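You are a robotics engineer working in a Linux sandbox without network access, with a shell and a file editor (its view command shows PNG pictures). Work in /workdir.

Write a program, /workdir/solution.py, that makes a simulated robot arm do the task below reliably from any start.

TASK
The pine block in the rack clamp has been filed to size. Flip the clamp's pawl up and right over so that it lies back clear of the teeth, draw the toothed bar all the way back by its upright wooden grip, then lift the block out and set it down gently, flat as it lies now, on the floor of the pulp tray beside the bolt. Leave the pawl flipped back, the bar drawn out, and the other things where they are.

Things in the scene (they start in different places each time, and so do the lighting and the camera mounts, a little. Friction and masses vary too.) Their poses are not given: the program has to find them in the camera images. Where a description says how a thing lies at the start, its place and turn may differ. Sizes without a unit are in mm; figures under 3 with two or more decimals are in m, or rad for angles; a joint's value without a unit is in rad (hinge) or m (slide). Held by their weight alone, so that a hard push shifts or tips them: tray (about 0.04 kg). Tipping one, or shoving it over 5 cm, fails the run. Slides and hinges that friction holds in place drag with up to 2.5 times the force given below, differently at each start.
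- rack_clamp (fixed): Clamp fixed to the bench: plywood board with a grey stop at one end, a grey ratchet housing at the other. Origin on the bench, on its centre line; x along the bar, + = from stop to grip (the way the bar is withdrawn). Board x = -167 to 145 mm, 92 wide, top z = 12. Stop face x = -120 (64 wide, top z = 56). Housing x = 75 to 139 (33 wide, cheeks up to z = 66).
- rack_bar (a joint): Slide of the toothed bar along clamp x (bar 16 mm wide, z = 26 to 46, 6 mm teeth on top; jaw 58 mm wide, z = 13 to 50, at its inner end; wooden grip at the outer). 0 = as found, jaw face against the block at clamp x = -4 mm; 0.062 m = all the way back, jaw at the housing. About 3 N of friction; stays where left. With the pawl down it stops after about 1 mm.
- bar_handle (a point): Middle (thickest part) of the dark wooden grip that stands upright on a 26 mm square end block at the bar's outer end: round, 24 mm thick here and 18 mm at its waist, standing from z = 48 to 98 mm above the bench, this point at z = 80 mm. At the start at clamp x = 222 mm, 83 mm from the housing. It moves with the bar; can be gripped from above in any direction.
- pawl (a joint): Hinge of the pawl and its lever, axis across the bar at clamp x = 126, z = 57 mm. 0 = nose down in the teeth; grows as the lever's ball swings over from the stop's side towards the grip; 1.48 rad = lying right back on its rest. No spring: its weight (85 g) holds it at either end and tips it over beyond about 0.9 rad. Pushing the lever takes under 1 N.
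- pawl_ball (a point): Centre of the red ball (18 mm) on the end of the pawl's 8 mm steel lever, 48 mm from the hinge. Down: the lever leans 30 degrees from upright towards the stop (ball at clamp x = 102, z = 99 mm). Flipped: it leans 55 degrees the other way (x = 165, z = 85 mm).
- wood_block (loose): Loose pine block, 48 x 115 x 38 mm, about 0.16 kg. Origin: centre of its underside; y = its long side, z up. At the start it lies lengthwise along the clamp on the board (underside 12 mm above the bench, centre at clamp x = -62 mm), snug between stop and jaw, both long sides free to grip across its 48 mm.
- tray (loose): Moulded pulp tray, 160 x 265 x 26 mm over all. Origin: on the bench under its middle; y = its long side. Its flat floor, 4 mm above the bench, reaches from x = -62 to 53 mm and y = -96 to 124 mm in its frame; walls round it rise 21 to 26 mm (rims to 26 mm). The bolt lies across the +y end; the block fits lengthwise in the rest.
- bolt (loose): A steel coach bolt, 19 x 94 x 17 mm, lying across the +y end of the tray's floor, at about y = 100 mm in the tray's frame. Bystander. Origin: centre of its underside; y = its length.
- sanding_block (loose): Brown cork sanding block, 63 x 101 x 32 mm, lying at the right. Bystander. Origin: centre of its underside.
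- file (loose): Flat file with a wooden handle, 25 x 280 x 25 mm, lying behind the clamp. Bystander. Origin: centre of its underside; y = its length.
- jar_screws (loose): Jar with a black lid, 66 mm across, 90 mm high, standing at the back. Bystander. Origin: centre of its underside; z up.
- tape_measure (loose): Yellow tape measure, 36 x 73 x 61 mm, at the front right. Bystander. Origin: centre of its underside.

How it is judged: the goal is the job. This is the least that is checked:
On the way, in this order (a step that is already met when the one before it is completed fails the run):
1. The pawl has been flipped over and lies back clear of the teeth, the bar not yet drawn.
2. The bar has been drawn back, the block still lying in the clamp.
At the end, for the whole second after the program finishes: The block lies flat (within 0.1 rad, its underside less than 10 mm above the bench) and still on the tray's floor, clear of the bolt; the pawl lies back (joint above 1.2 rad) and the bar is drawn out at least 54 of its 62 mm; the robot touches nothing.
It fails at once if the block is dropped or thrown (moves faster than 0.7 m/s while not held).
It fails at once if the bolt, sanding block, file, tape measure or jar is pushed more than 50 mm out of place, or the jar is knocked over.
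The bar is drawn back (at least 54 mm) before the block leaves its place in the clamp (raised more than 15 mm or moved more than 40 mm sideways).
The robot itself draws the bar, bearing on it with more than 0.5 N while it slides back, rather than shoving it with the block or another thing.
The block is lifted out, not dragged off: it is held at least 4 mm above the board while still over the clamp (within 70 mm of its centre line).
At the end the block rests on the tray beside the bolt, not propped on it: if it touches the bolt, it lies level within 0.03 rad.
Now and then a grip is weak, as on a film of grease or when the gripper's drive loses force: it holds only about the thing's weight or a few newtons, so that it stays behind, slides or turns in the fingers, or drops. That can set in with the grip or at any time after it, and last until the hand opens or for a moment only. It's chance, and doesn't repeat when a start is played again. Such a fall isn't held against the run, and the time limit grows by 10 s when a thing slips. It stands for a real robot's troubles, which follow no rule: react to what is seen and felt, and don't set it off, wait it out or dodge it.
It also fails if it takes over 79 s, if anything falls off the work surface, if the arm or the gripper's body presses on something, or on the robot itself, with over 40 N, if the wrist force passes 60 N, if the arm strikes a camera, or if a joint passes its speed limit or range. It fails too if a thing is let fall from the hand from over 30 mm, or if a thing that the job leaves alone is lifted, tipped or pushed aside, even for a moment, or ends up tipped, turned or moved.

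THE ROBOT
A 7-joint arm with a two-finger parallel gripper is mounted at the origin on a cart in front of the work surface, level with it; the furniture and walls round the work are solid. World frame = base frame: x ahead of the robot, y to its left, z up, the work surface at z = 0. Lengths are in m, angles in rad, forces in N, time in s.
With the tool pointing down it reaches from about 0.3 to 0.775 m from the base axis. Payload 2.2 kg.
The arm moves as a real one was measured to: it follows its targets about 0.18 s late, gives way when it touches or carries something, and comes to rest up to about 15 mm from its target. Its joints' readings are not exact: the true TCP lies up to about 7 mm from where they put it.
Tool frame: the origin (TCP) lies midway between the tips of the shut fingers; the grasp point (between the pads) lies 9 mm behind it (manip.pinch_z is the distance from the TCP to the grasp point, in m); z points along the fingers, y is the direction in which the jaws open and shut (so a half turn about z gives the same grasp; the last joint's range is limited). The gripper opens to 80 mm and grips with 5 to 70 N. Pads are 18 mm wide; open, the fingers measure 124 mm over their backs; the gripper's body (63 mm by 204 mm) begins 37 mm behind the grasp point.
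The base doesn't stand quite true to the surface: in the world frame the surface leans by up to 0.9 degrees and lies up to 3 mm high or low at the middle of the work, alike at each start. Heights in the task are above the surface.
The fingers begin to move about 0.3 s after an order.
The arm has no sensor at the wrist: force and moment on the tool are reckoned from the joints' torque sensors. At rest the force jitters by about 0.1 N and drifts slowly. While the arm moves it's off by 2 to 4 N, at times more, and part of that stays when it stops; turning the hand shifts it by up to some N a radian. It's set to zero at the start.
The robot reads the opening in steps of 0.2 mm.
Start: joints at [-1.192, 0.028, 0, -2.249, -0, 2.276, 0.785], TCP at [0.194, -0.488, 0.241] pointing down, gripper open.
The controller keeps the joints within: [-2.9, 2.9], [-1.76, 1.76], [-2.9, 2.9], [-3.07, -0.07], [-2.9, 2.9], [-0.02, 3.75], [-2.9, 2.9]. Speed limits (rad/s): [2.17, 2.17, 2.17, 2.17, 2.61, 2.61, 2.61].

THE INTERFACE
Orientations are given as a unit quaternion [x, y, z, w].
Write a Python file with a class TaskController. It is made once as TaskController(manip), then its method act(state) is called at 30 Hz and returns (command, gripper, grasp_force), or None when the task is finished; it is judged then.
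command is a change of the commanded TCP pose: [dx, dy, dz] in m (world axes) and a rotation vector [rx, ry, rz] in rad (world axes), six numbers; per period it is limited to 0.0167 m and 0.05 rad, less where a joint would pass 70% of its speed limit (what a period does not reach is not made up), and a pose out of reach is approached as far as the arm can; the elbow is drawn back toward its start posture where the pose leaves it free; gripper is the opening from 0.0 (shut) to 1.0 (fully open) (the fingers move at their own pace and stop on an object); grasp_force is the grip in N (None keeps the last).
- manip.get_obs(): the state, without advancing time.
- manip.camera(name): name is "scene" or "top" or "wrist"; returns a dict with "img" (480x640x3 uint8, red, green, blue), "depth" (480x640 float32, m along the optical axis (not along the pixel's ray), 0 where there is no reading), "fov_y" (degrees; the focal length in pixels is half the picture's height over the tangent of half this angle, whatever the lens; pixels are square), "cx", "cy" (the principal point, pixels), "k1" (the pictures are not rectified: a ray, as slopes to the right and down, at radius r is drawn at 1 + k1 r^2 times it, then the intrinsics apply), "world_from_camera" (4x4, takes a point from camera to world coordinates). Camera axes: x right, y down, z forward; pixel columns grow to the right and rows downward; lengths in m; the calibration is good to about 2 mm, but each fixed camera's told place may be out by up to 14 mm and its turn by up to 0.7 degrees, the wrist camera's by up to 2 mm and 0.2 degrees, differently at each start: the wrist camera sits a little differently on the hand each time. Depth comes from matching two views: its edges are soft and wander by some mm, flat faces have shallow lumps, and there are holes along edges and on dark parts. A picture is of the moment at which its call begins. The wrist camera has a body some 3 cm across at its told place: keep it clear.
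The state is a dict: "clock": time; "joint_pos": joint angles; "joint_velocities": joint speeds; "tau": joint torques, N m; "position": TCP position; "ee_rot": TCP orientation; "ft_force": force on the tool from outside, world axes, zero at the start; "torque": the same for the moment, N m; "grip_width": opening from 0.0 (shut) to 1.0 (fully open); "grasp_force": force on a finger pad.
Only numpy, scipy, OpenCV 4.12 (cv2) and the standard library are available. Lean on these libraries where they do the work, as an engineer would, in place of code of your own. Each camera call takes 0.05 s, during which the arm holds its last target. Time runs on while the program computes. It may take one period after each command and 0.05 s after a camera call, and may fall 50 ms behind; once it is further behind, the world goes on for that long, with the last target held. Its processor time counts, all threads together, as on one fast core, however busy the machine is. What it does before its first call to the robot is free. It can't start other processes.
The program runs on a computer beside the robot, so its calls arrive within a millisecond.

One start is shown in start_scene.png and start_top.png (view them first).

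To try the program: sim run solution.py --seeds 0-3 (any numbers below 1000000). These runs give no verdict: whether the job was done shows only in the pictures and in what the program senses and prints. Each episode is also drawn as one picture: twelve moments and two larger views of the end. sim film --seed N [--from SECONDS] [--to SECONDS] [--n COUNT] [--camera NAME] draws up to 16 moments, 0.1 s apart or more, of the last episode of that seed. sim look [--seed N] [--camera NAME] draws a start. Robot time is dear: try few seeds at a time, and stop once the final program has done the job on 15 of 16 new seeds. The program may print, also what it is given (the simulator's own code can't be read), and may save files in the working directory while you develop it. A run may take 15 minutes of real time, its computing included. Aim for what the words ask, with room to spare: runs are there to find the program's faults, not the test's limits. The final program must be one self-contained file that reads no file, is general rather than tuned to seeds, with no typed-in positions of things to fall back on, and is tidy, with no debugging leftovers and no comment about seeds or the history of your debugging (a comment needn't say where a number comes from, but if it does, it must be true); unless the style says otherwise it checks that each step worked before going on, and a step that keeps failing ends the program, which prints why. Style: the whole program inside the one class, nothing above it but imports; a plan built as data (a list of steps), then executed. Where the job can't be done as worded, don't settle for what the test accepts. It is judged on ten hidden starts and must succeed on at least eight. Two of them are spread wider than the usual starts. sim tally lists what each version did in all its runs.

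View /workdir/start_scene.png

View /workdir/start_top.png

```bash
cd /workdir; ls -la; sim --help; sim run --help; sim film --help; sim look --help; nproc; python3 -V
```

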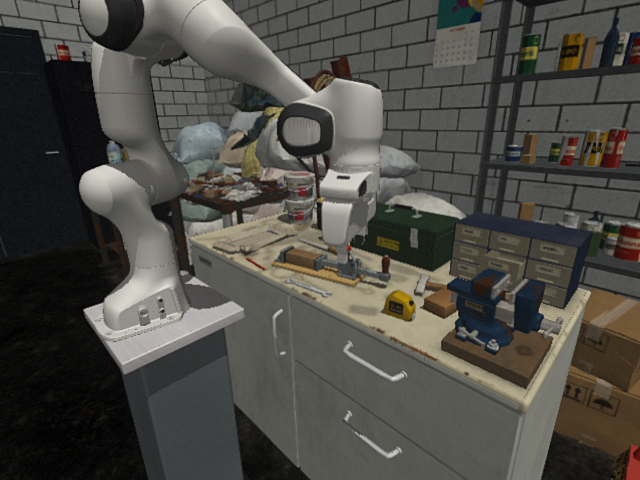

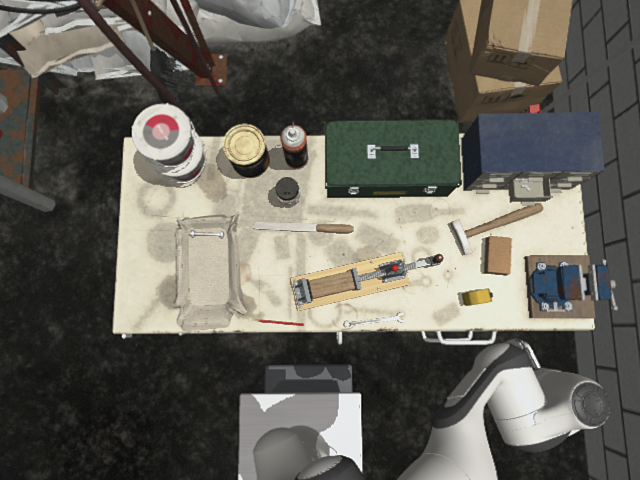

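```text
total 952
drwxr-xr-x  3 agent agent   4096 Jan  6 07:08 .
drwxr-xr-x 23 root  root    4096 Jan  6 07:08 ..
drwxr-xr-x  2 agent agent   4096 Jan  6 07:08 pics
-rw-r--r--  1 agent agent 497786 Jan  1  1970 start_scene.png
-rw-r--r--  1 agent agent 462646 Jan  1  1970 start_top.png
usage: sim [-h] {run,look,film,tally} ...

positional arguments:
  {run,look,film,tally}

options:
  -h, --help            show this help message and exit
usage: sim run [-h] [--seeds SEEDS] [--film] program

positional arguments:
  program

options:
  -h, --help     show this help message and exit
  --seeds SEEDS
  --film
usage: sim film [-h] [--seed SEED] [--from START] [--to STOP] [--n N]
                [--camera CAMERA]

options:
  -h, --help       show this help message and exit
  --seed SEED
  --from START
  --to STOP
  --n N
  --camera CAMERA
usage: sim look [-h] [--seed SEED] [--camera CAMERA]

options:
  -h, --help       show this help message and exit
  --seed SEED
  --camera CAMERA
4
Python 3.13.15
```

```bash
cd /workdir; for s in 0 1 2 3 4 5; do sim look --seed $s --camera top; done; sim look --seed 0 --camera wrist; ls pics; sim tally; python3 -c "import matplotlib; print('mpl')"
```

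```text
picture: /workdir/pics/look_1.png
picture: /workdir/pics/look_2.png
picture: /workdir/pics/look_3.png
picture: /workdir/pics/look_4.png
picture: /workdir/pics/look_5.png
picture: /workdir/pics/look_6.png
picture: /workdir/pics/look_7.png
look_1.png
look_2.png
look_3.png
look_4.png
look_5.png
look_6.png
look_7.png
no runs yet
Traceback (most recent call last):
  File "<string>", line 1, in <module>
    import matplotlib; print('mpl')
    ^^^^^^^^^^^^^^^^^
ModuleNotFoundError: No module named 'matplotlib'
```

```bash
cd /workdir; python3 -c "
import cv2,numpy as np
im=[cv2.imread(f'pics/look_{i}.png') for i in range(1,7)]
print(im[0].shape)
cv2.imwrite('m.png',np.vstack([np.hstack(im[:2]),np.hstack(im[2:4]),np.hstack(im[4:])]))"
```

View /workdir/m.png

View /workdir/pics/look_7.png

```text
(480, 640, 3)
```

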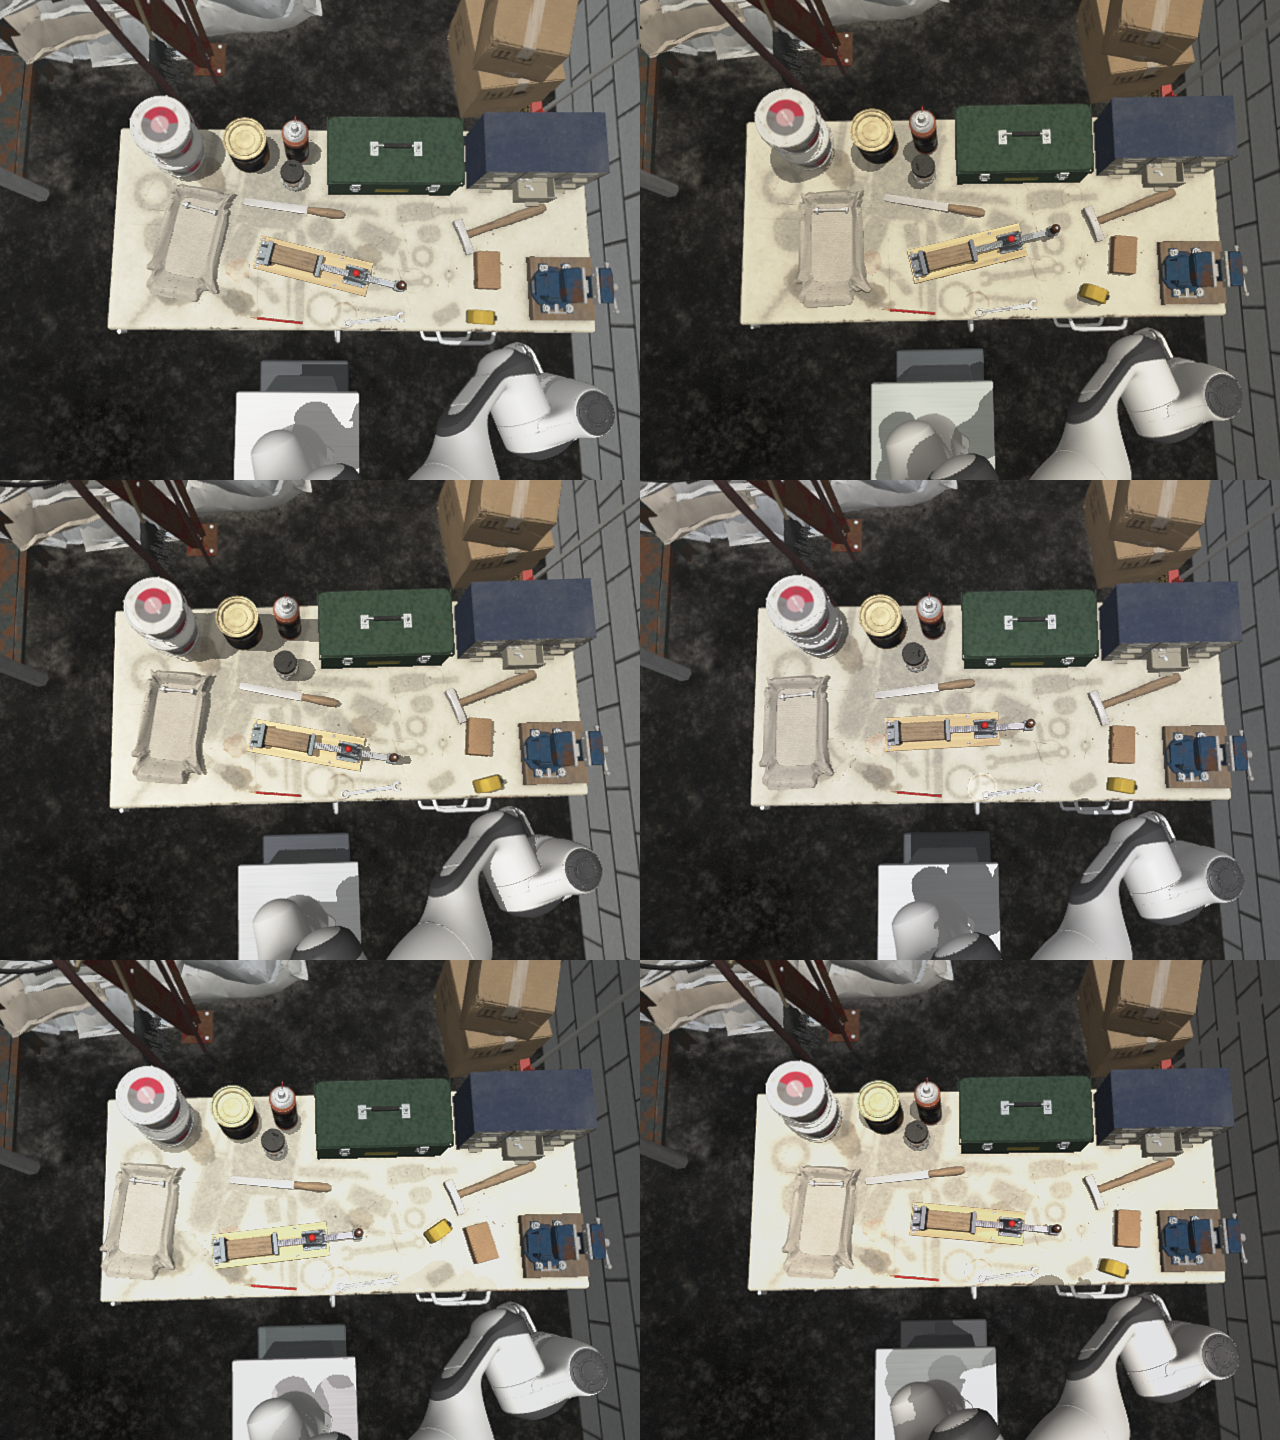

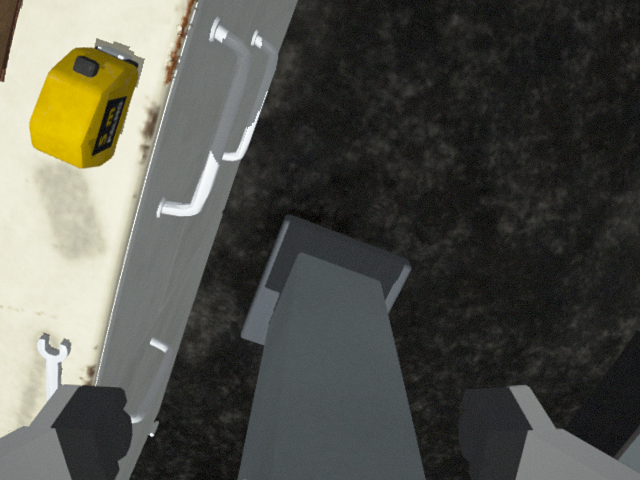

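```bash
cd /workdir; mkdir -p d; cat > probe.py <<'E'
import numpy as np, pickle, time
from scipy.spatial.transform import Rotation as R
class TaskController:
    def __init__(s, manip):
        s.m=manip; s.g=s.run(); s.log=[]; s.shots=[]; s.grip=1.0
    def act(s,st):
        s.st=st
        if not hasattr(s,'p'):
            s.p=np.array(st['position']); s.r=R.from_quat(st['ee_rot']); print(st, s.m.pinch_z,[a for a in dir(s.m) if a[0]!='_'])
        s.log.append((dict(st),s.p.copy(),s.r.as_quat()))
        try: c=next(s.g)
        except StopIteration:
            pickle.dump((s.log,s.shots),open('d/probe_%d.pkl'%(time.time()*10%1e6),'wb')); return None
        return c,s.grip,20
    def shot(s,n):
        st=s.m.get_obs(); s.shots.append((n,s.m.camera(n),st))
    def move(s,p,r,T,w=1.0):
        p0=s.p.copy(); r0=s.r; rv=(r*r0.inv()).as_rotvec(); n=int(T*30)
        for i in range(1,n+1):
            u=i/n; u=u*u*(3-2*u)
            q=p0+(np.array(p)-p0)*u; rr=R.from_rotvec(rv*u)*r0
            c=np.r_[q-s.p,(rr*s.r.inv()).as_rotvec()]; s.p=q; s.r=rr
            yield c
        for i in range(int(w*30)): yield np.zeros(6)
        print(round(s.st['clock'],2),'err',np.round((s.st['position']-s.p)*1e3,1),np.round((R.from_quat(s.st['ee_rot'])*s.r.inv()).as_rotvec(),3),np.round(s.st['joint_pos'],2),np.round(s.st['ft_force'],1))
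    def run(s):
        s.shot('top'); s.shot('scene'); s.shot('wrist')
        c=s.shots[-1][1]; T=np.eye(4); T[:3,:3]=s.r.as_matrix(); T[:3,3]=s.p
        print(np.round(T,3)); print(np.round(np.linalg.inv(T)@c['world_from_camera'],4))
        for n,c,_ in s.shots: print(n,{k:v for k,v in c.items() if k not in('img','depth')})
        d=lambda a:R.from_euler('z',a)*R.from_euler('x',np.pi)
        yield from s.move([.42,-.08,.25],d(0),3); s.shot('wrist')
        yield from s.move([.42,-.08,.25],d(-np.pi/2),2); s.shot('wrist')
        yield from s.move([.45,-.1,.17],d(-np.pi/2),1.5); s.shot('wrist')
        yield from s.move([.45,.1,.17],d(-np.pi/2),1.5); s.shot('wrist')
        s.grip=0
        yield from s.move([.45,.3,.22],d(0),2); s.shot('wrist');s.shot('top')
        yield from s.move([.45,.3,.15],d(0),1); s.shot('wrist')
E
sim run probe.py --seeds 0
```

```text
seed 0: ran (18.8 s)
  peaks (forces smoothed over 0.04 s; joint_speed as a share of its limit): {'wrist_N': 0.73, 'joint_speed': 0.44}
  printed:
    {'clock': 0.0, 'joint_pos': array([-1.19210454e+00,  2.64520681e-02,  1.20352688e-04, -2.24802928e+00,
           -9.36755959e-08,  2.27614384e+00,  7.85409139e-01]), 'joint_velocities': array([-1.87834807e-03, -1.08482635e-03, -1.66345801e-03,  8.56445915e-05,
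            9.20824219e-04,  2.70322952e-03,  3.43931384e-04]), 'tau': array([-2.93567305e-02, -2.91957104e+01,  2.57727039e-02,  2.05357915e+01,
            4.69479994e-01,  2.18526304e+00,  2.21175537e-01]), 'position': array([ 0.19428706, -0.48811358,  0.24209701]), 'ee_rot': array([ 8.27588327e-01, -5.61334900e-01,  6.88808628e-04,  4.65311476e-04]), 'ft_force': array([0., 0., 0.]), 'torque': array([-0.00156379, -0.00101152, -0.00235219]), 'grasp_force': 0.0, 'grip_width': 1.0002484472049689} 0.0088 ['MotionError', 'camera', 'get_obs', 'pinch_z']
    [[ 0.37  -0.929  0.001  0.194]
     [-0.929 -0.37  -0.002 -0.488]
     [ 0.002 -0.    -1.     0.242]
     [ 0.     0.     0.     1.   ]]
    [[-7.000e-04 -9.374e-01 -3.482e-01  7.550e-02]
     [ 1.000e+00 -4.000e-04 -1.000e-03  6.200e-03]
     [ 8.000e-04 -3.482e-01  9.374e-01 -9.300e-02]
     [ 0.000e+00  0.000e+00  0.000e+00  1.000e+00]]
    top {'fov_y': 50.28108104283147, 'cx': 317.3572192765515, 'cy': 238.51358006357822, 'k1': 0.023617198681503325, 'world_from_camera': array([[-3.11112618e-03, -9.87971768e-01,  1.54603059e-01,
             3.46475810e-01],
           [-9.99889826e-01,  8.29462875e-04, -1.48205186e-02,
            -2.89509118e-02],
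           [ 1.45140165e-02, -1.54632134e-01, -9.87865500e-01,
             1.38935802e+00],
           [ 0.00000000e+00,  0.00000000e+00,  0.00000000e+00,
             1.00000000e+00]])}
    scene {'fov_y': 69.21721172837533, 'cx': 317.22755260809595, 'cy': 237.0618926145808, 'k1': 0.01256760884223954, 'world_from_camera': array([[ 0.7066924 , -0.25148733,  0.66131684, -0.25893218],
           [-0.70714115, -0.22043731,  0.67183241, -0.87821474],
           [-0.02317843, -0.94242321, -0.33361842,  0.48792527],
           [ 0.        ,  0.        ,  0.        ,  1.        ]])}
    wrist {'fov_y': 52.89663204673752, 'cx': 318.72939011063835, 'cy': 243.2253036202933, 'k1': -0.12944390158924968, 'world_from_camera': array([[-9.29369084e-01, -3.46511737e-01, -1.27289915e-01,
             2.16416246e-01],
           [-3.69151036e-01,  8.71633671e-01,  3.22462800e-01,
            -5.60415395e-01],
           [-7.86969472e-04,  3.46676161e-01, -9.37984552e-01,
             3.35205481e-01],
           [ 0.00000000e+00,  0.00000000e+00,  0.00000000e+00,
             1.00000000e+00]])}
    4.15 err [-5.5  2.9  0.8] [ 0.     0.004 -0.025] [-0.4  -0.29  0.21 -2.57  0.08  2.28  0.57] [-10.4  -2.2  -0.6]
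    7.2 err [-5.8  1.7  0.4] [0.009 0.003 0.007] [-0.37 -0.29  0.18 -2.57  0.08  2.28  2.1 ] [ 1.3  1.4 -0.9]
    9.75 err [-6.1  2.6  0.8] [0.015 0.005 0.006] [-0.29 -0.03  0.07 -2.53  0.03  2.5   2.11] [ 0.4 -1.8  0.1]
    12.3 err [-6.2 -1.1  0.9] [0.009 0.009 0.006] [ 0.05 -0.03  0.17 -2.53  0.03  2.5   2.55] [ 3.  -0.5 -2.2]
    15.35 err [-3.8 -1.3 -0. ] [ 0.007 -0.006 -0.03 ] [ 0.42  0.09  0.17 -2.23 -0.02  2.33  1.42] [-9.5 -4.3 -1.3]
    17.45 err [1.1 1.9 1.1] [-0.003  0.013 -0.027] [ 0.5   0.24  0.09 -2.23 -0.02  2.46  1.42] [-9.5 -3.6 -1.1]
seed 0 drawn, picture: /workdir/pics/film_1_0.png
1 run
```

```bash
cd /workdir; cat > v.py <<'E'
import pickle,glob,cv2,numpy as np,sys,os
f=max(glob.glob('d/probe*'),key=os.path.getmtime)
log,shots=pickle.load(open(f,'rb'))
def cloud(c):
    f=240/np.tan(np.radians(c['fov_y'])/2)
    u,v=np.meshgrid(np.arange(640),np.arange(480))
    x=(u-c['cx'])/f;y=(v-c['cy'])/f; a,b=x,y
    for i in range(6):
        k=1+c['k1']*(a*a+b*b);a=x/k;b=y/k
    d=c['depth'];T=c['world_from_camera']
    return np.dstack([a*d,b*d,d])@T[:3,:3].T+T[:3,3]
def zc(c,lo=-.01,hi=.11):
    z=cloud(c)[...,2]
    im=cv2.applyColorMap(np.uint8(np.clip((z-lo)/(hi-lo),0,1)*255),cv2.COLORMAP_TURBO); im[c['depth']==0]=0
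    return im
if __name__=='__main__':
  rows=[np.hstack([c['img'][...,::-1],zc(c)]) for n,c,st in shots]
  cv2.imwrite('m.png',np.vstack([rows[i] for i in(0,3,4)]))
  cv2.imwrite('m2.png',np.vstack([rows[i] for i in(5,6,7,9)]))
E
python3 v.py
```

View /workdir/m.png

View /workdir/m2.png

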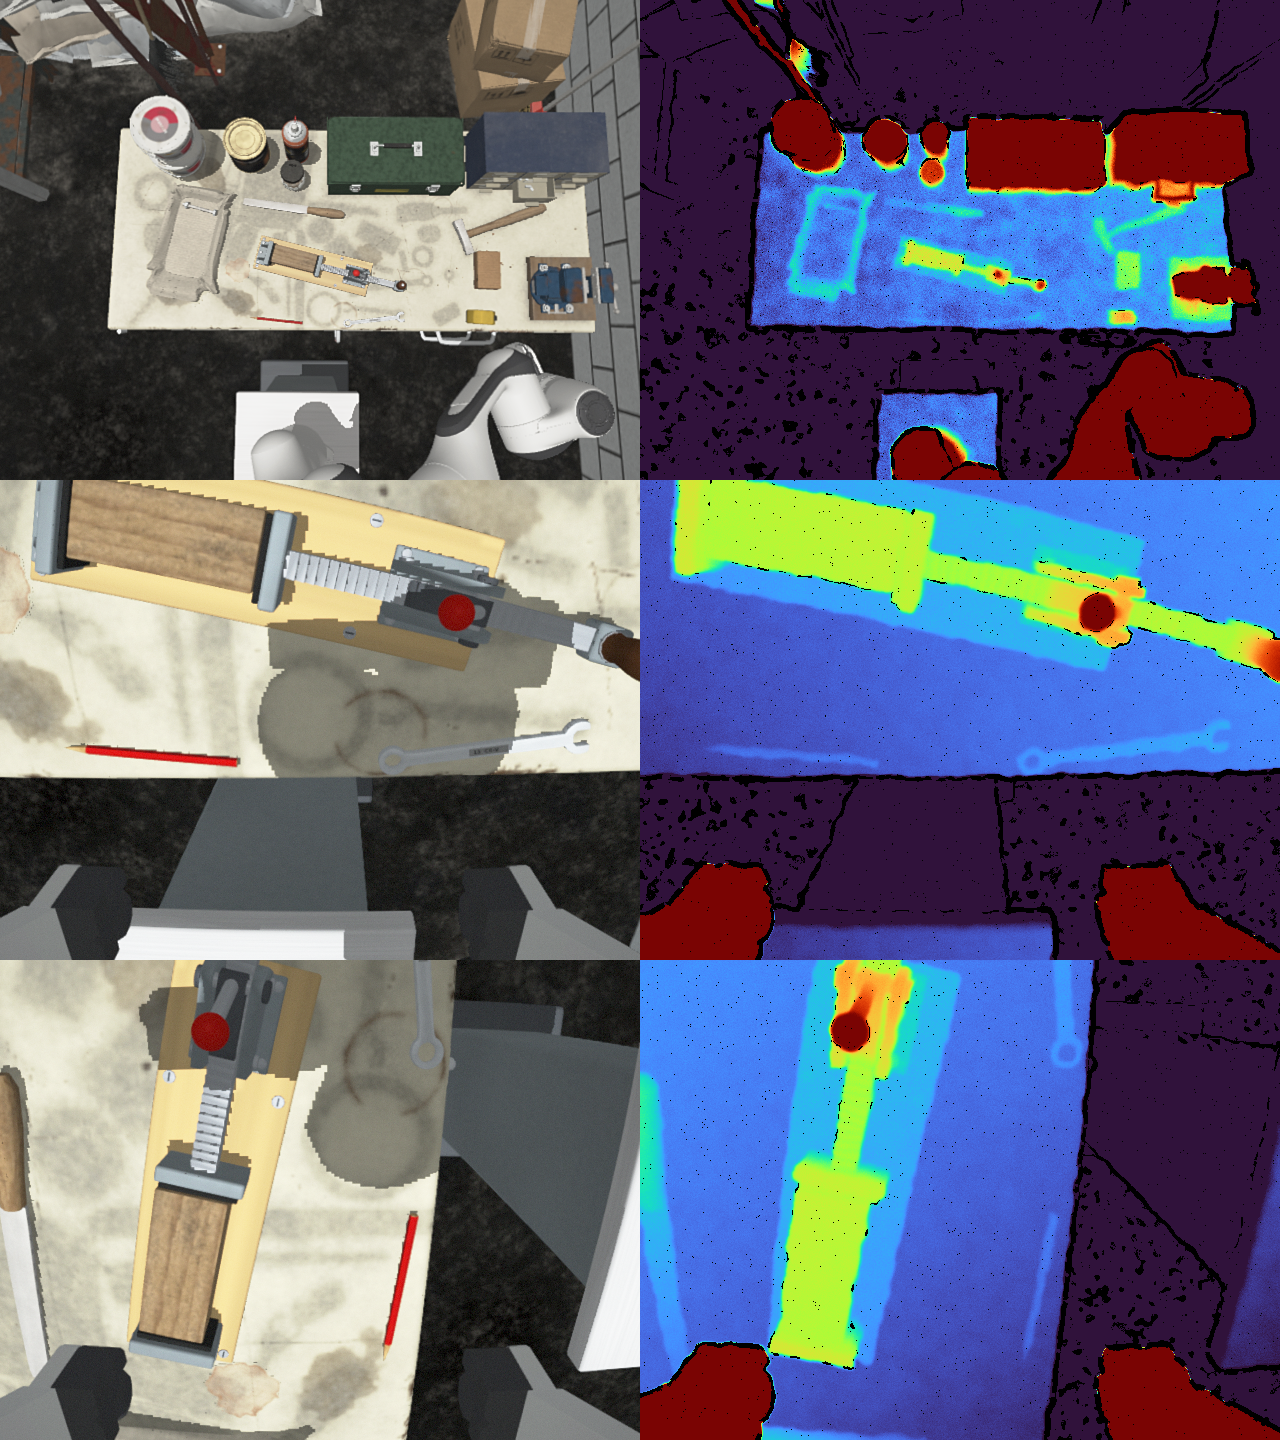

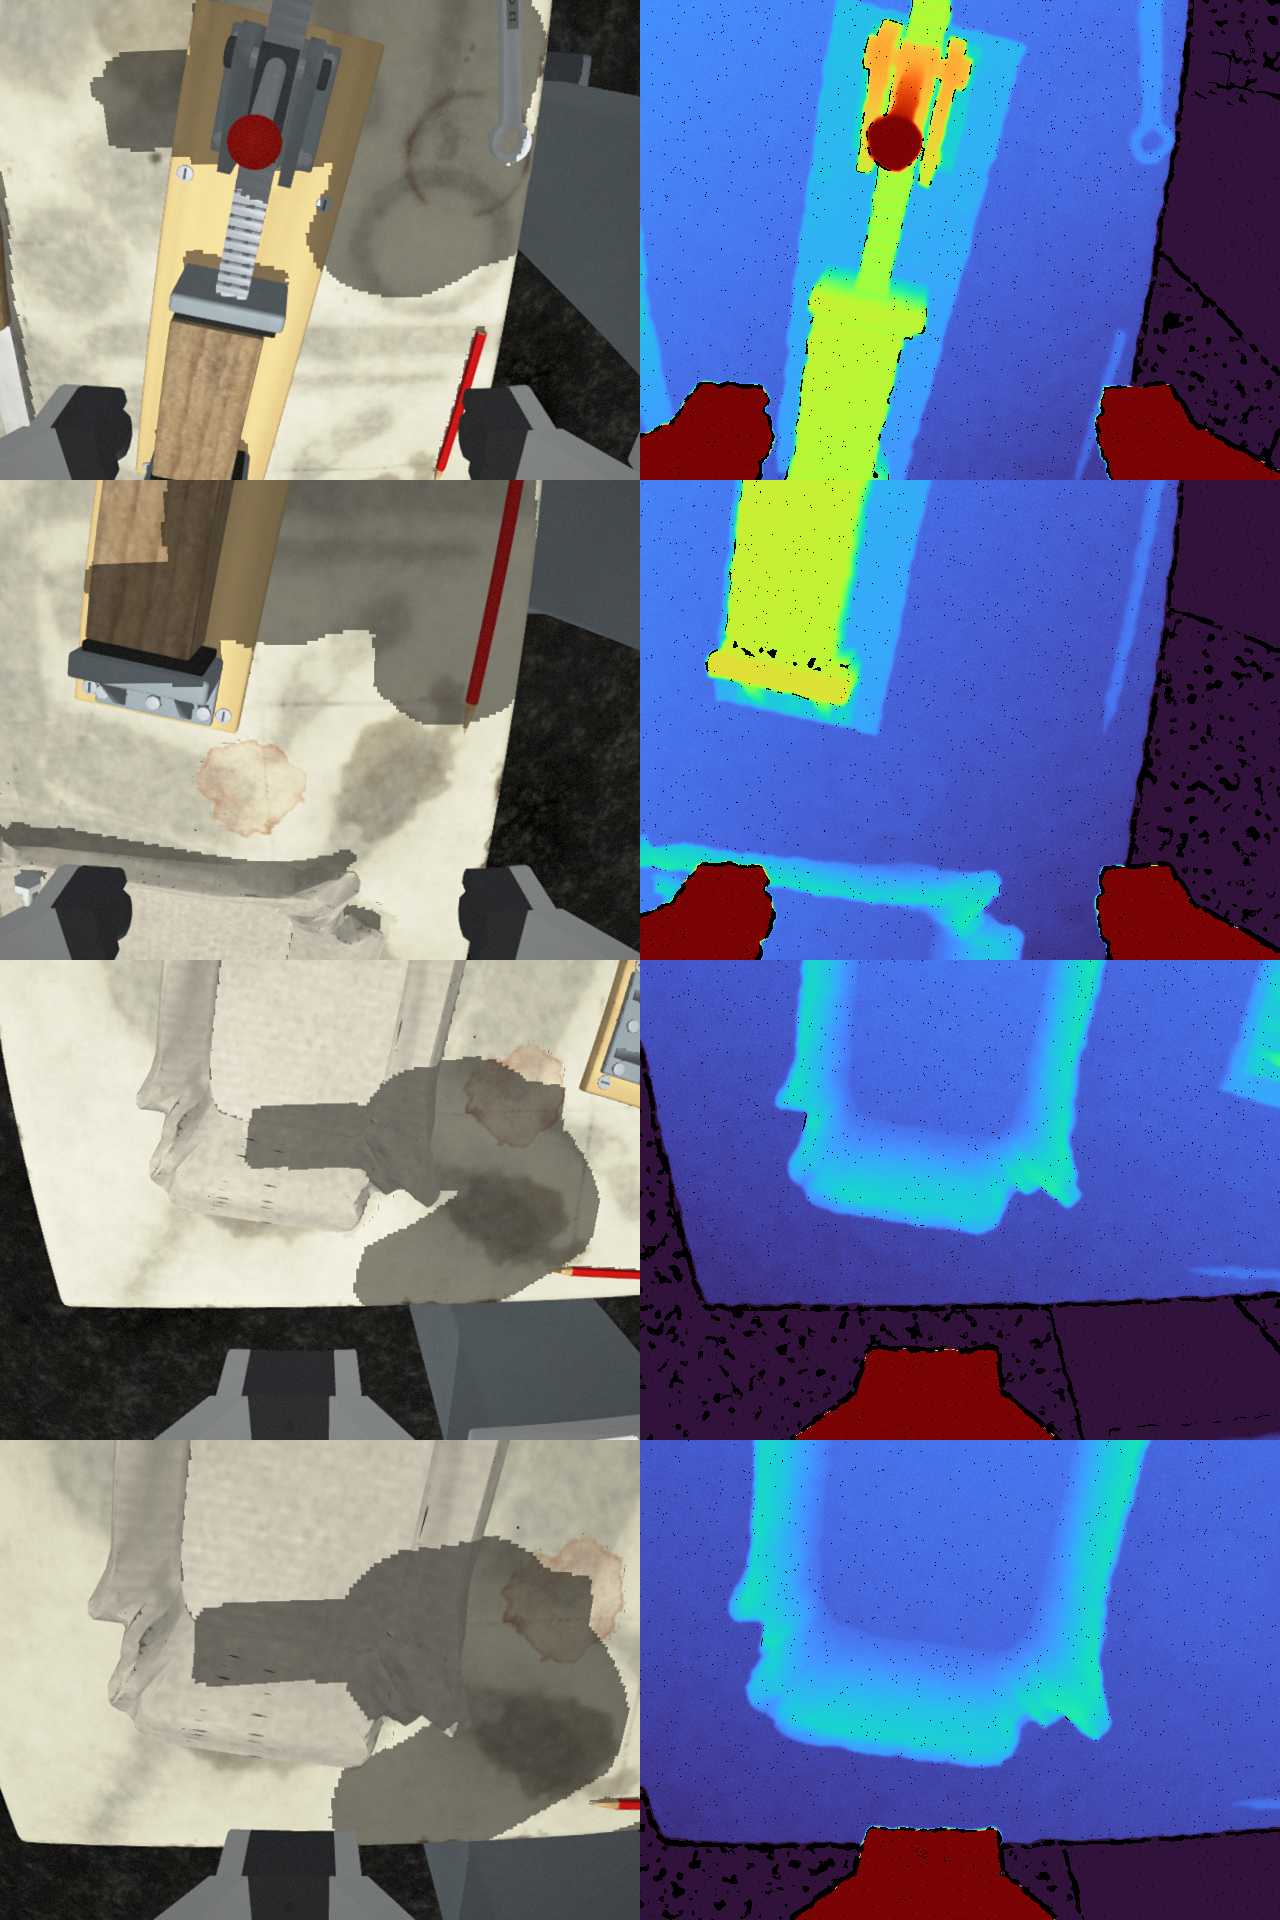

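```bash
cd /workdir; cat > a.py <<'E'
from v import *
from scipy.spatial.transform import Rotation as R
np.set_printoptions(suppress=True,precision=4,linewidth=160)
outs=[]
for i,(n,c,st) in enumerate(shots):
    if n=='scene':continue
    P=cloud(c); ok=c['depth']>0
    Q=P[ok&(abs(P[...,2])<.025)&(P[...,0]>.3)]
    if len(Q)<1000: continue
    A=np.c_[Q[:,:2]-[.45,0],np.ones(len(Q))]; m=np.ones(len(Q),bool)
    for t in(.01,.006,.004,.003,.002,.002,.002):
        w=np.linalg.lstsq(A[m],Q[m,2],rcond=None)[0]; r=Q[:,2]-A@w; m=(r<t)&(r>-2*t)
    T=np.eye(4);T[:3,:3]=R.from_quat(st['ee_rot']).as_matrix();T[:3,3]=st['position']
    print(i,n,'plane',w,r[m].std(), (np.linalg.inv(T)@c['world_from_camera'])[:3,3])
    im=c['img'].astype(float); red=(im[...,0]>2.2*im[...,1])&(im[...,0]>2.2*im[...,2])&ok&(P[...,2]>.07)&(P[...,2]<.13)&(P[...,0]<.6)&(P[...,0]>.3)
    if red.sum()>10:
        B=P[red]; cen=np.median(B,0); print('   ball',red.sum(),cen)
        if n=='wrist':
            from scipy.optimize import least_squares
            s=least_squares(lambda x:np.linalg.norm(B-x,axis=1)-.009,cen-[0,0,.007],loss='soft_l1',f_scale=.001); print('   fit',s.x,s.fun.std())
    if n=='wrist':
        L=(P[ok]-T[:3,3])@T[:3,:3]; F=L[(L[:,2]<.02)&(abs(L[:,0])<.03)]
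        F=F[F[:,2]>-.008]
        print('   finger',np.percentile(F,[1,50,99],axis=0).T.ravel(), np.percentile(F[F[:,1]>0,1],2),np.percentile(F[F[:,1]<0,1],98))
for st,p,q in log[::6]: print(round(st['clock'],2),p,(st['position']-p)*1e3,st['ft_force'].round(1),round(st['grip_width'],2),st['grasp_force'])
E
python3 a.py
```

```text
0 top plane [ 0.0038 -0.0112  0.0053] 0.0015748427102804793 [-0.3684 -0.3112 -1.1479]
   ball 29 [ 0.4621 -0.1464  0.0975]
2 wrist plane [ 0.0089 -0.03   -0.0046] 0.0009504291757895172 [ 0.0755  0.0062 -0.093 ]
   finger [-0.0241  0.0036  0.0082 -0.0689 -0.0393  0.0688 -0.008  -0.0058  0.0166] 0.039807781652240345 -0.03957264934123767
3 wrist plane [ 0.0154 -0.0267  0.0035] 0.0008045853983056682 [ 0.0755  0.0062 -0.093 ]
   ball 1042 [ 0.4584 -0.15    0.1127]
   fit [ 0.4576 -0.1518  0.1062] 0.004385583030706776
   finger [-0.0248  0.0038  0.0082 -0.069  -0.0396  0.0688 -0.008  -0.0058  0.0173] 0.0398702679668127 -0.039656467101709725
4 wrist plane [ 0.0203 -0.0296  0.0034] 0.0007911295253421134 [ 0.0755  0.0062 -0.093 ]
   ball 1132 [ 0.4581 -0.1511  0.113 ]
   fit [ 0.4597 -0.1509  0.1066] 0.001938415293794443
   finger [-0.0251  0.0032  0.0082 -0.0689 -0.0395  0.0755 -0.008  -0.0058  0.0157] 0.0399519427795131 -0.039543801083442805
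5 wrist plane [ 0.0209 -0.0275  0.003 ] 0.0007173794651373795 [ 0.0755  0.0062 -0.093 ]
   ball 2360 [ 0.4579 -0.15    0.1126]
   fit [ 0.4586 -0.1487  0.106 ] 0.010052911390936396
   finger [-0.0251  0.0033  0.0083 -0.074   0.0002  0.0759 -0.008  -0.0057  0.0177] 0.039858344673328376 -0.03949505738638895
6 wrist plane [ 0.0267 -0.0206  0.0052] 0.0007156495145443202 [ 0.0755  0.0062 -0.093 ]
   finger [-0.0242  0.0036  0.0083 -0.0689 -0.0394  0.0761 -0.008  -0.0057  0.0168] 0.03982275952079024 -0.03953810856215854
7 wrist plane [ 0.0277 -0.0136  0.0049] 0.0007839263023384924 [ 0.0755  0.0062 -0.093 ]
   finger [-0.0233  0.0072  0.0085 -0.0296  0.0002  0.0214 -0.008  -0.0062  0.0159] 0.0002614774426302883 -0.0002642485375124602
8 top plane [ 0.0041 -0.0119  0.0051] 0.0015871818652532946 [-0.0829  0.3226 -1.1721]
   ball 29 [ 0.4605 -0.1456  0.1023]
9 wrist plane [ 0.0289 -0.0119  0.0046] 0.000781005676754694 [ 0.0755  0.0062 -0.093 ]
   finger [-0.0235  0.0071  0.0084 -0.0246 -0.0002  0.0218 -0.008  -0.0062  0.0172] 0.0003658911996570453 -0.0002318819532585542
0.0 [ 0.1943 -0.4881  0.2421] [0. 0. 0.] [0. 0. 0.] 1.0 0.0
0.35 [ 0.1972 -0.4829  0.2422] [-2.8227 -5.1773 -0.1037] [-0.3 -0.6  0.1] 1.0 0.0
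0.55 [ 0.2053 -0.4683  0.2425] [ -6.2924 -17.6735  -0.6407] [-1.8 -1.  -0.8] 1.0 0.0
0.75 [ 0.2178 -0.4457  0.2429] [ -6.7224 -28.081   -3.1854] [-1.   0.5 -1.3] 1.0 0.0
0.95 [ 0.2339 -0.4165  0.2435] [ -7.6317 -34.2846  -3.4894] [-2.1 -1.  -0.3] 1.0 0.0
1.15 [ 0.2528 -0.3823  0.2441] [ -9.3317 -38.3534  -2.5527] [-2.2 -1.1 -1.1] 1.0 0.0
1.35 [ 0.2737 -0.3445  0.2449] [-10.9879 -40.969   -2.0328] [-3.8 -1.6 -1. ] 1.0 0.0
1.55 [ 0.2959 -0.3044  0.2457] [-11.8803 -42.1684  -1.8779] [-4.5 -0.  -1.6] 1.0 0.0
1.75 [ 0.3184 -0.2637  0.2464] [-11.6464 -41.6316  -1.7493] [-5.4  0.6 -2.9] 1.0 0.0
1.95 [ 0.3405 -0.2237  0.2472] [-11.0991 -39.8846  -1.623 ] [-5.4  0.9 -1.8] 1.0 0.0
2.15 [ 0.3615 -0.1858  0.248 ] [-10.2375 -37.0099  -1.5028] [-7.5 -0.1 -0.9] 1.0 0.0
2.35 [ 0.3804 -0.1516  0.2486] [ -9.0407 -33.0609  -1.4504] [-6.9 -3.4 -2.9] 1.0 0.0
2.55 [ 0.3965 -0.1224  0.2492] [ -9.8644 -27.3804  -2.5297] [-7.1 -2.5 -0.7] 1.0 0.0
2.75 [ 0.409  -0.0998  0.2496] [-11.9434 -20.7135  -3.2156] [-9.1 -3.3 -0.4] 1.0 0.0
2.95 [ 0.4171 -0.0852  0.2499] [-11.7713 -13.4712  -1.4779] [-8.1 -2.4  0.8] 1.0 0.0
3.15 [ 0.42 -0.08  0.25] [-8.6592 -4.5658  0.854 ] [-9.1 -4.8 -2.1] 1.0 0.0
3.35 [ 0.42 -0.08  0.25] [-6.1264  1.3187  0.9387] [-9.9 -3.6 -0.2] 1.0 0.0
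3.55 [ 0.42 -0.08  0.25] [-5.8728  1.36    0.6176] [-11.3  -2.6  -0.2] 1.0 0.0
3.75 [ 0.42 -0.08  0.25] [-5.7729  1.6302  0.5948] [-10.9  -2.7  -1.8] 1.0 0.0
3.95 [ 0.42 -0.08  0.25] [-5.6206  2.3066  0.7271] [-11.   -3.4  -0.8] 1.0 0.0
4.15 [ 0.42 -0.08  0.25] [-5.5022  2.8576  0.8105] [-10.4  -2.2  -0.6] 1.0 0.0
4.4 [ 0.42 -0.08  0.25] [-5.5103  2.8876  0.8159] [-10.3  -2.6  -1.6] 1.0 0.0
4.6 [ 0.42 -0.08  0.25] [-5.7954  1.3368  0.8317] [-9.5 -2.9 -0.3] 1.0 0.0
4.8 [ 0.42 -0.08  0.25] [-5.8966  0.9384  0.7207] [-9.4 -1.5 -1.5] 1.0 0.0
5.0 [ 0.42 -0.08  0.25] [-5.8964  0.9387  0.7099] [-8.7 -1.3 -1.9] 1.0 0.0
5.2 [ 0.42 -0.08  0.25] [-5.8954  0.9451  0.715 ] [-6.9 -0.6 -0.4] 1.0 0.0
5.4 [ 0.42 -0.08  0.25] [-5.8543  1.2494  0.613 ] [-3.8 -0.1 -1.6] 1.0 0.0
5.6 [ 0.42 -0.08  0.25] [-5.9416  1.0632  0.3648] [-3.4  2.  -0.3] 1.0 0.0
5.8 [ 0.42 -0.08  0.25] [-6.0604  0.6908  0.1481] [-1.7  1.7 -1.8] 1.0 0.0
6.0 [ 0.42 -0.08  0.25] [-6.0937  0.6159  0.0513] [ 1.2  1.7 -1.6] 1.0 0.0
6.2 [ 0.42 -0.08  0.25] [-6.0907  0.6253  0.0543] [ 3.2 -0.5 -1. ] 1.0 0.0
6.4 [ 0.42 -0.08  0.25] [-6.0888  0.6262  0.0542] [ 2.9 -0.2 -0.8] 1.0 0.0
6.6 [ 0.42 -0.08  0.25] [-6.105   0.4756  0.104 ] [ 2.2 -0.3 -0.4] 1.0 0.0
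6.8 [ 0.42 -0.08  0.25] [-6.0541  0.5347  0.3121] [ 1.2  0.8 -1. ] 1.0 0.0
7.0 [ 0.42 -0.08  0.25] [-5.9299  1.0981  0.3889] [ 0.8  0.9 -1.2] 1.0 0.0
7.2 [ 0.42 -0.08  0.25] [-5.8242  1.6631  0.3953] [ 1.3  1.4 -0.9] 1.0 0.0
7.45 [ 0.4215 -0.081   0.2461] [-7.2543  2.8307  4.0647] [ 2.1 -0.4 -1.8] 1.0 0.0
7.65 [ 0.4253 -0.0835  0.236 ] [-9.5108  4.2662 10.8769] [ 3.3  0.5 -0.7] 1.0 0.0
7.85 [ 0.4306 -0.087   0.2218] [-11.2054   5.1284  15.089 ] [ 3.  -0.4  0.7] 1.0 0.0
8.05 [ 0.4365 -0.091   0.206 ] [-12.7063   5.5574  15.9986] [3.2 0.9 0.1] 1.0 0.0
8.25 [ 0.4422 -0.0948  0.1907] [-13.3171   5.6287  15.1069] [ 0.2 -1.8  0.6] 1.0 0.0
8.45 [ 0.4469 -0.0979  0.1783] [-12.4176   5.1362  12.579 ] [1.9 0.4 0.4] 1.0 0.0
8.65 [ 0.4496 -0.0997  0.171 ] [-10.4199   4.0676   7.6945] [ 1.2 -0.8  0.3] 1.0 0.0
8.85 [ 0.45 -0.1   0.17] [-7.747   2.7269  1.5741] [ 1.7  0.3 -0.3] 1.0 0.0
9.05 [ 0.45 -0.1   0.17] [-6.5523  2.4988  0.4648] [ 0.2 -1.5 -0.6] 1.0 0.0
9.25 [ 0.45 -0.1   0.17] [-6.0842  2.5986  0.8115] [ 0.4 -1.4  0.2] 1.0 0.0
9.45 [ 0.45 -0.1   0.17] [-6.0584  2.609   0.834 ] [ 0.4 -1.4  0.1] 1.0 0.0
9.65 [ 0.45 -0.1   0.17] [-6.0588  2.6023  0.8333] [ 0.4 -1.7  0.2] 1.0 0.0
9.9 [ 0.45   -0.0975  0.17  ] [-6.0496  0.0885  0.8411] [ 0.4 -1.8  0.4] 1.0 0.0
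10.1 [ 0.45   -0.0792  0.17  ] [ -5.2454 -14.4231   0.8393] [ 1.8 -0.5  1.6] 1.0 0.0
10.3 [ 0.45   -0.0481  0.17  ] [ -1.9912 -28.3703   0.8309] [ 2.8 -1.9 -0.1] 1.0 0.0
10.5 [ 0.45 -0.01  0.17] [  2.3438 -34.1122   0.8061] [ 0.9 -1.6 -0.6] 1.0 0.0
10.7 [0.45   0.0296 0.17  ] [  4.4453 -33.8709   0.7482] [ 2.1 -0.5  0.7] 1.0 0.0
10.9 [0.45   0.0649 0.17  ] [  3.0535 -29.4345   0.6809] [ 2.9 -0.7 -2.4] 1.0 0.0
11.1 [0.45   0.0903 0.17  ] [ -0.8678 -21.1172   0.6254] [ 1.  -2.3 -2.1] 1.0 0.0
11.3 [0.45 0.1  0.17] [-4.8579 -8.6623  0.6002] [ 0.3 -0.4 -1.3] 1.0 0.0
11.5 [0.45 0.1  0.17] [-6.3315 -0.8707  0.7512] [ 1.7 -0.7 -2.1] 1.0 0.0
11.7 [0.45 0.1  0.17] [-6.2715 -0.8184  0.8197] [ 2.4 -0.6 -1.6] 1.0 0.0
11.9 [0.45 0.1  0.17] [-6.146  -1.3353  0.8478] [ 3.4 -0.7 -2. ] 1.0 0.0
12.1 [0.45 0.1  0.17] [-6.1624 -1.2205  0.8763] [ 3.2 -0.9 -2. ] 1.0 0.0
12.3 [0.45 0.1  0.17] [-6.1691 -1.1366  0.9024] [ 3.  -0.5 -2.2] 1.0 0.0
12.55 [0.45   0.1056 0.1714] [-6.1883 -6.1048 -0.3874] [ 3.5 -0.7 -1.5] 1.0 0.0
12.75 [0.45   0.1208 0.1752] [ -5.9796 -13.4473  -2.6031] [1.5 0.1 0.1] 0.92 0.0
12.95 [0.45   0.1432 0.1808] [ -5.1623 -19.3127  -4.3477] [ 1.6 -2.5 -1. ] 0.68 0.0
13.15 [0.45   0.1704 0.1876] [ -5.0141 -24.3789  -5.5018] [ 1.   0.5 -2. ] 0.43 0.0
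13.35 [0.45  0.2   0.195] [ -5.4229 -26.4485  -5.5857] [-1.6  0.1 -0.4] 0.18 0.0
13.55 [0.45   0.2296 0.2024] [ -5.9249 -26.5262  -5.1767] [-3.9 -0.6 -2.1] 0.01 0.0
13.75 [0.45   0.2568 0.2092] [ -6.2257 -24.8228  -4.4574] [-3.9 -0.3 -1.6] 0.01 0.0
13.95 [0.45   0.2792 0.2148] [ -6.2315 -21.066   -3.4006] [-9.6 -0.5  0. ] 0.01 0.0
14.15 [0.45   0.2944 0.2186] [ -5.8767 -15.1278  -2.0163] [-8.2 -1.8 -1.4] 0.01 0.0
14.35 [0.45 0.3  0.22] [-5.2836 -6.6565 -0.2796] [-7.8 -2.4 -1.7] 0.01 0.0
14.55 [0.45 0.3  0.22] [-5.0387 -0.7373  0.4173] [-10.3  -4.2  -0.9] 0.01 0.0
14.75 [0.45 0.3  0.22] [-4.3695 -0.7887  0.1274] [-9.7 -3.9 -2.3] 0.01 0.0
14.95 [0.45 0.3  0.22] [-3.9953 -1.2383  0.0666] [-9.  -3.8 -1.8] 0.01 0.0
15.15 [0.45 0.3  0.22] [-3.9429 -1.2329  0.0283] [-9.9 -4.  -1.4] 0.01 0.0
15.35 [0.45 0.3  0.22] [-3.8471 -1.3112 -0.0193] [-9.5 -4.3 -1.3] 0.01 0.0
15.65 [0.45   0.3    0.2127] [-3.8261 -1.4303  6.904 ] [-8.6 -4.1 -1.7] 0.01 0.0
15.85 [0.45   0.3    0.1954] [-4.7331 -1.9553 18.1179] [-11.5  -3.3   0.5] 0.01 0.0
16.05 [0.45   0.3    0.1746] [-3.275  -0.5608 22.9977] [-10.2  -3.1   0.4] 0.01 0.0
16.25 [0.45   0.3    0.1573] [-0.9713  1.0528 19.056 ] [-9.7 -3.7  1.9] 0.01 0.0
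16.45 [0.45 0.3  0.15] [0.3828 1.8391 8.5068] [-6.9 -2.8 -1.2] 0.01 0.0
16.65 [0.45 0.3  0.15] [0.7337 2.12   1.3775] [-9.4 -1.4 -1.2] 0.01 0.0
16.85 [0.45 0.3  0.15] [0.8769 2.2442 1.2713] [-9.5 -1.6 -1.1] 0.01 0.0
17.05 [0.45 0.3  0.15] [0.9665 2.1669 1.2154] [-9.1 -2.4 -0.8] 0.01 0.0
17.25 [0.45 0.3  0.15] [1.0625 2.0367 1.1551] [-9.5 -2.5 -1. ] 0.01 0.0
17.45 [0.45 0.3  0.15] [1.1411 1.9212 1.1007] [-9.5 -3.6 -1.1] 0.01 0.0
```

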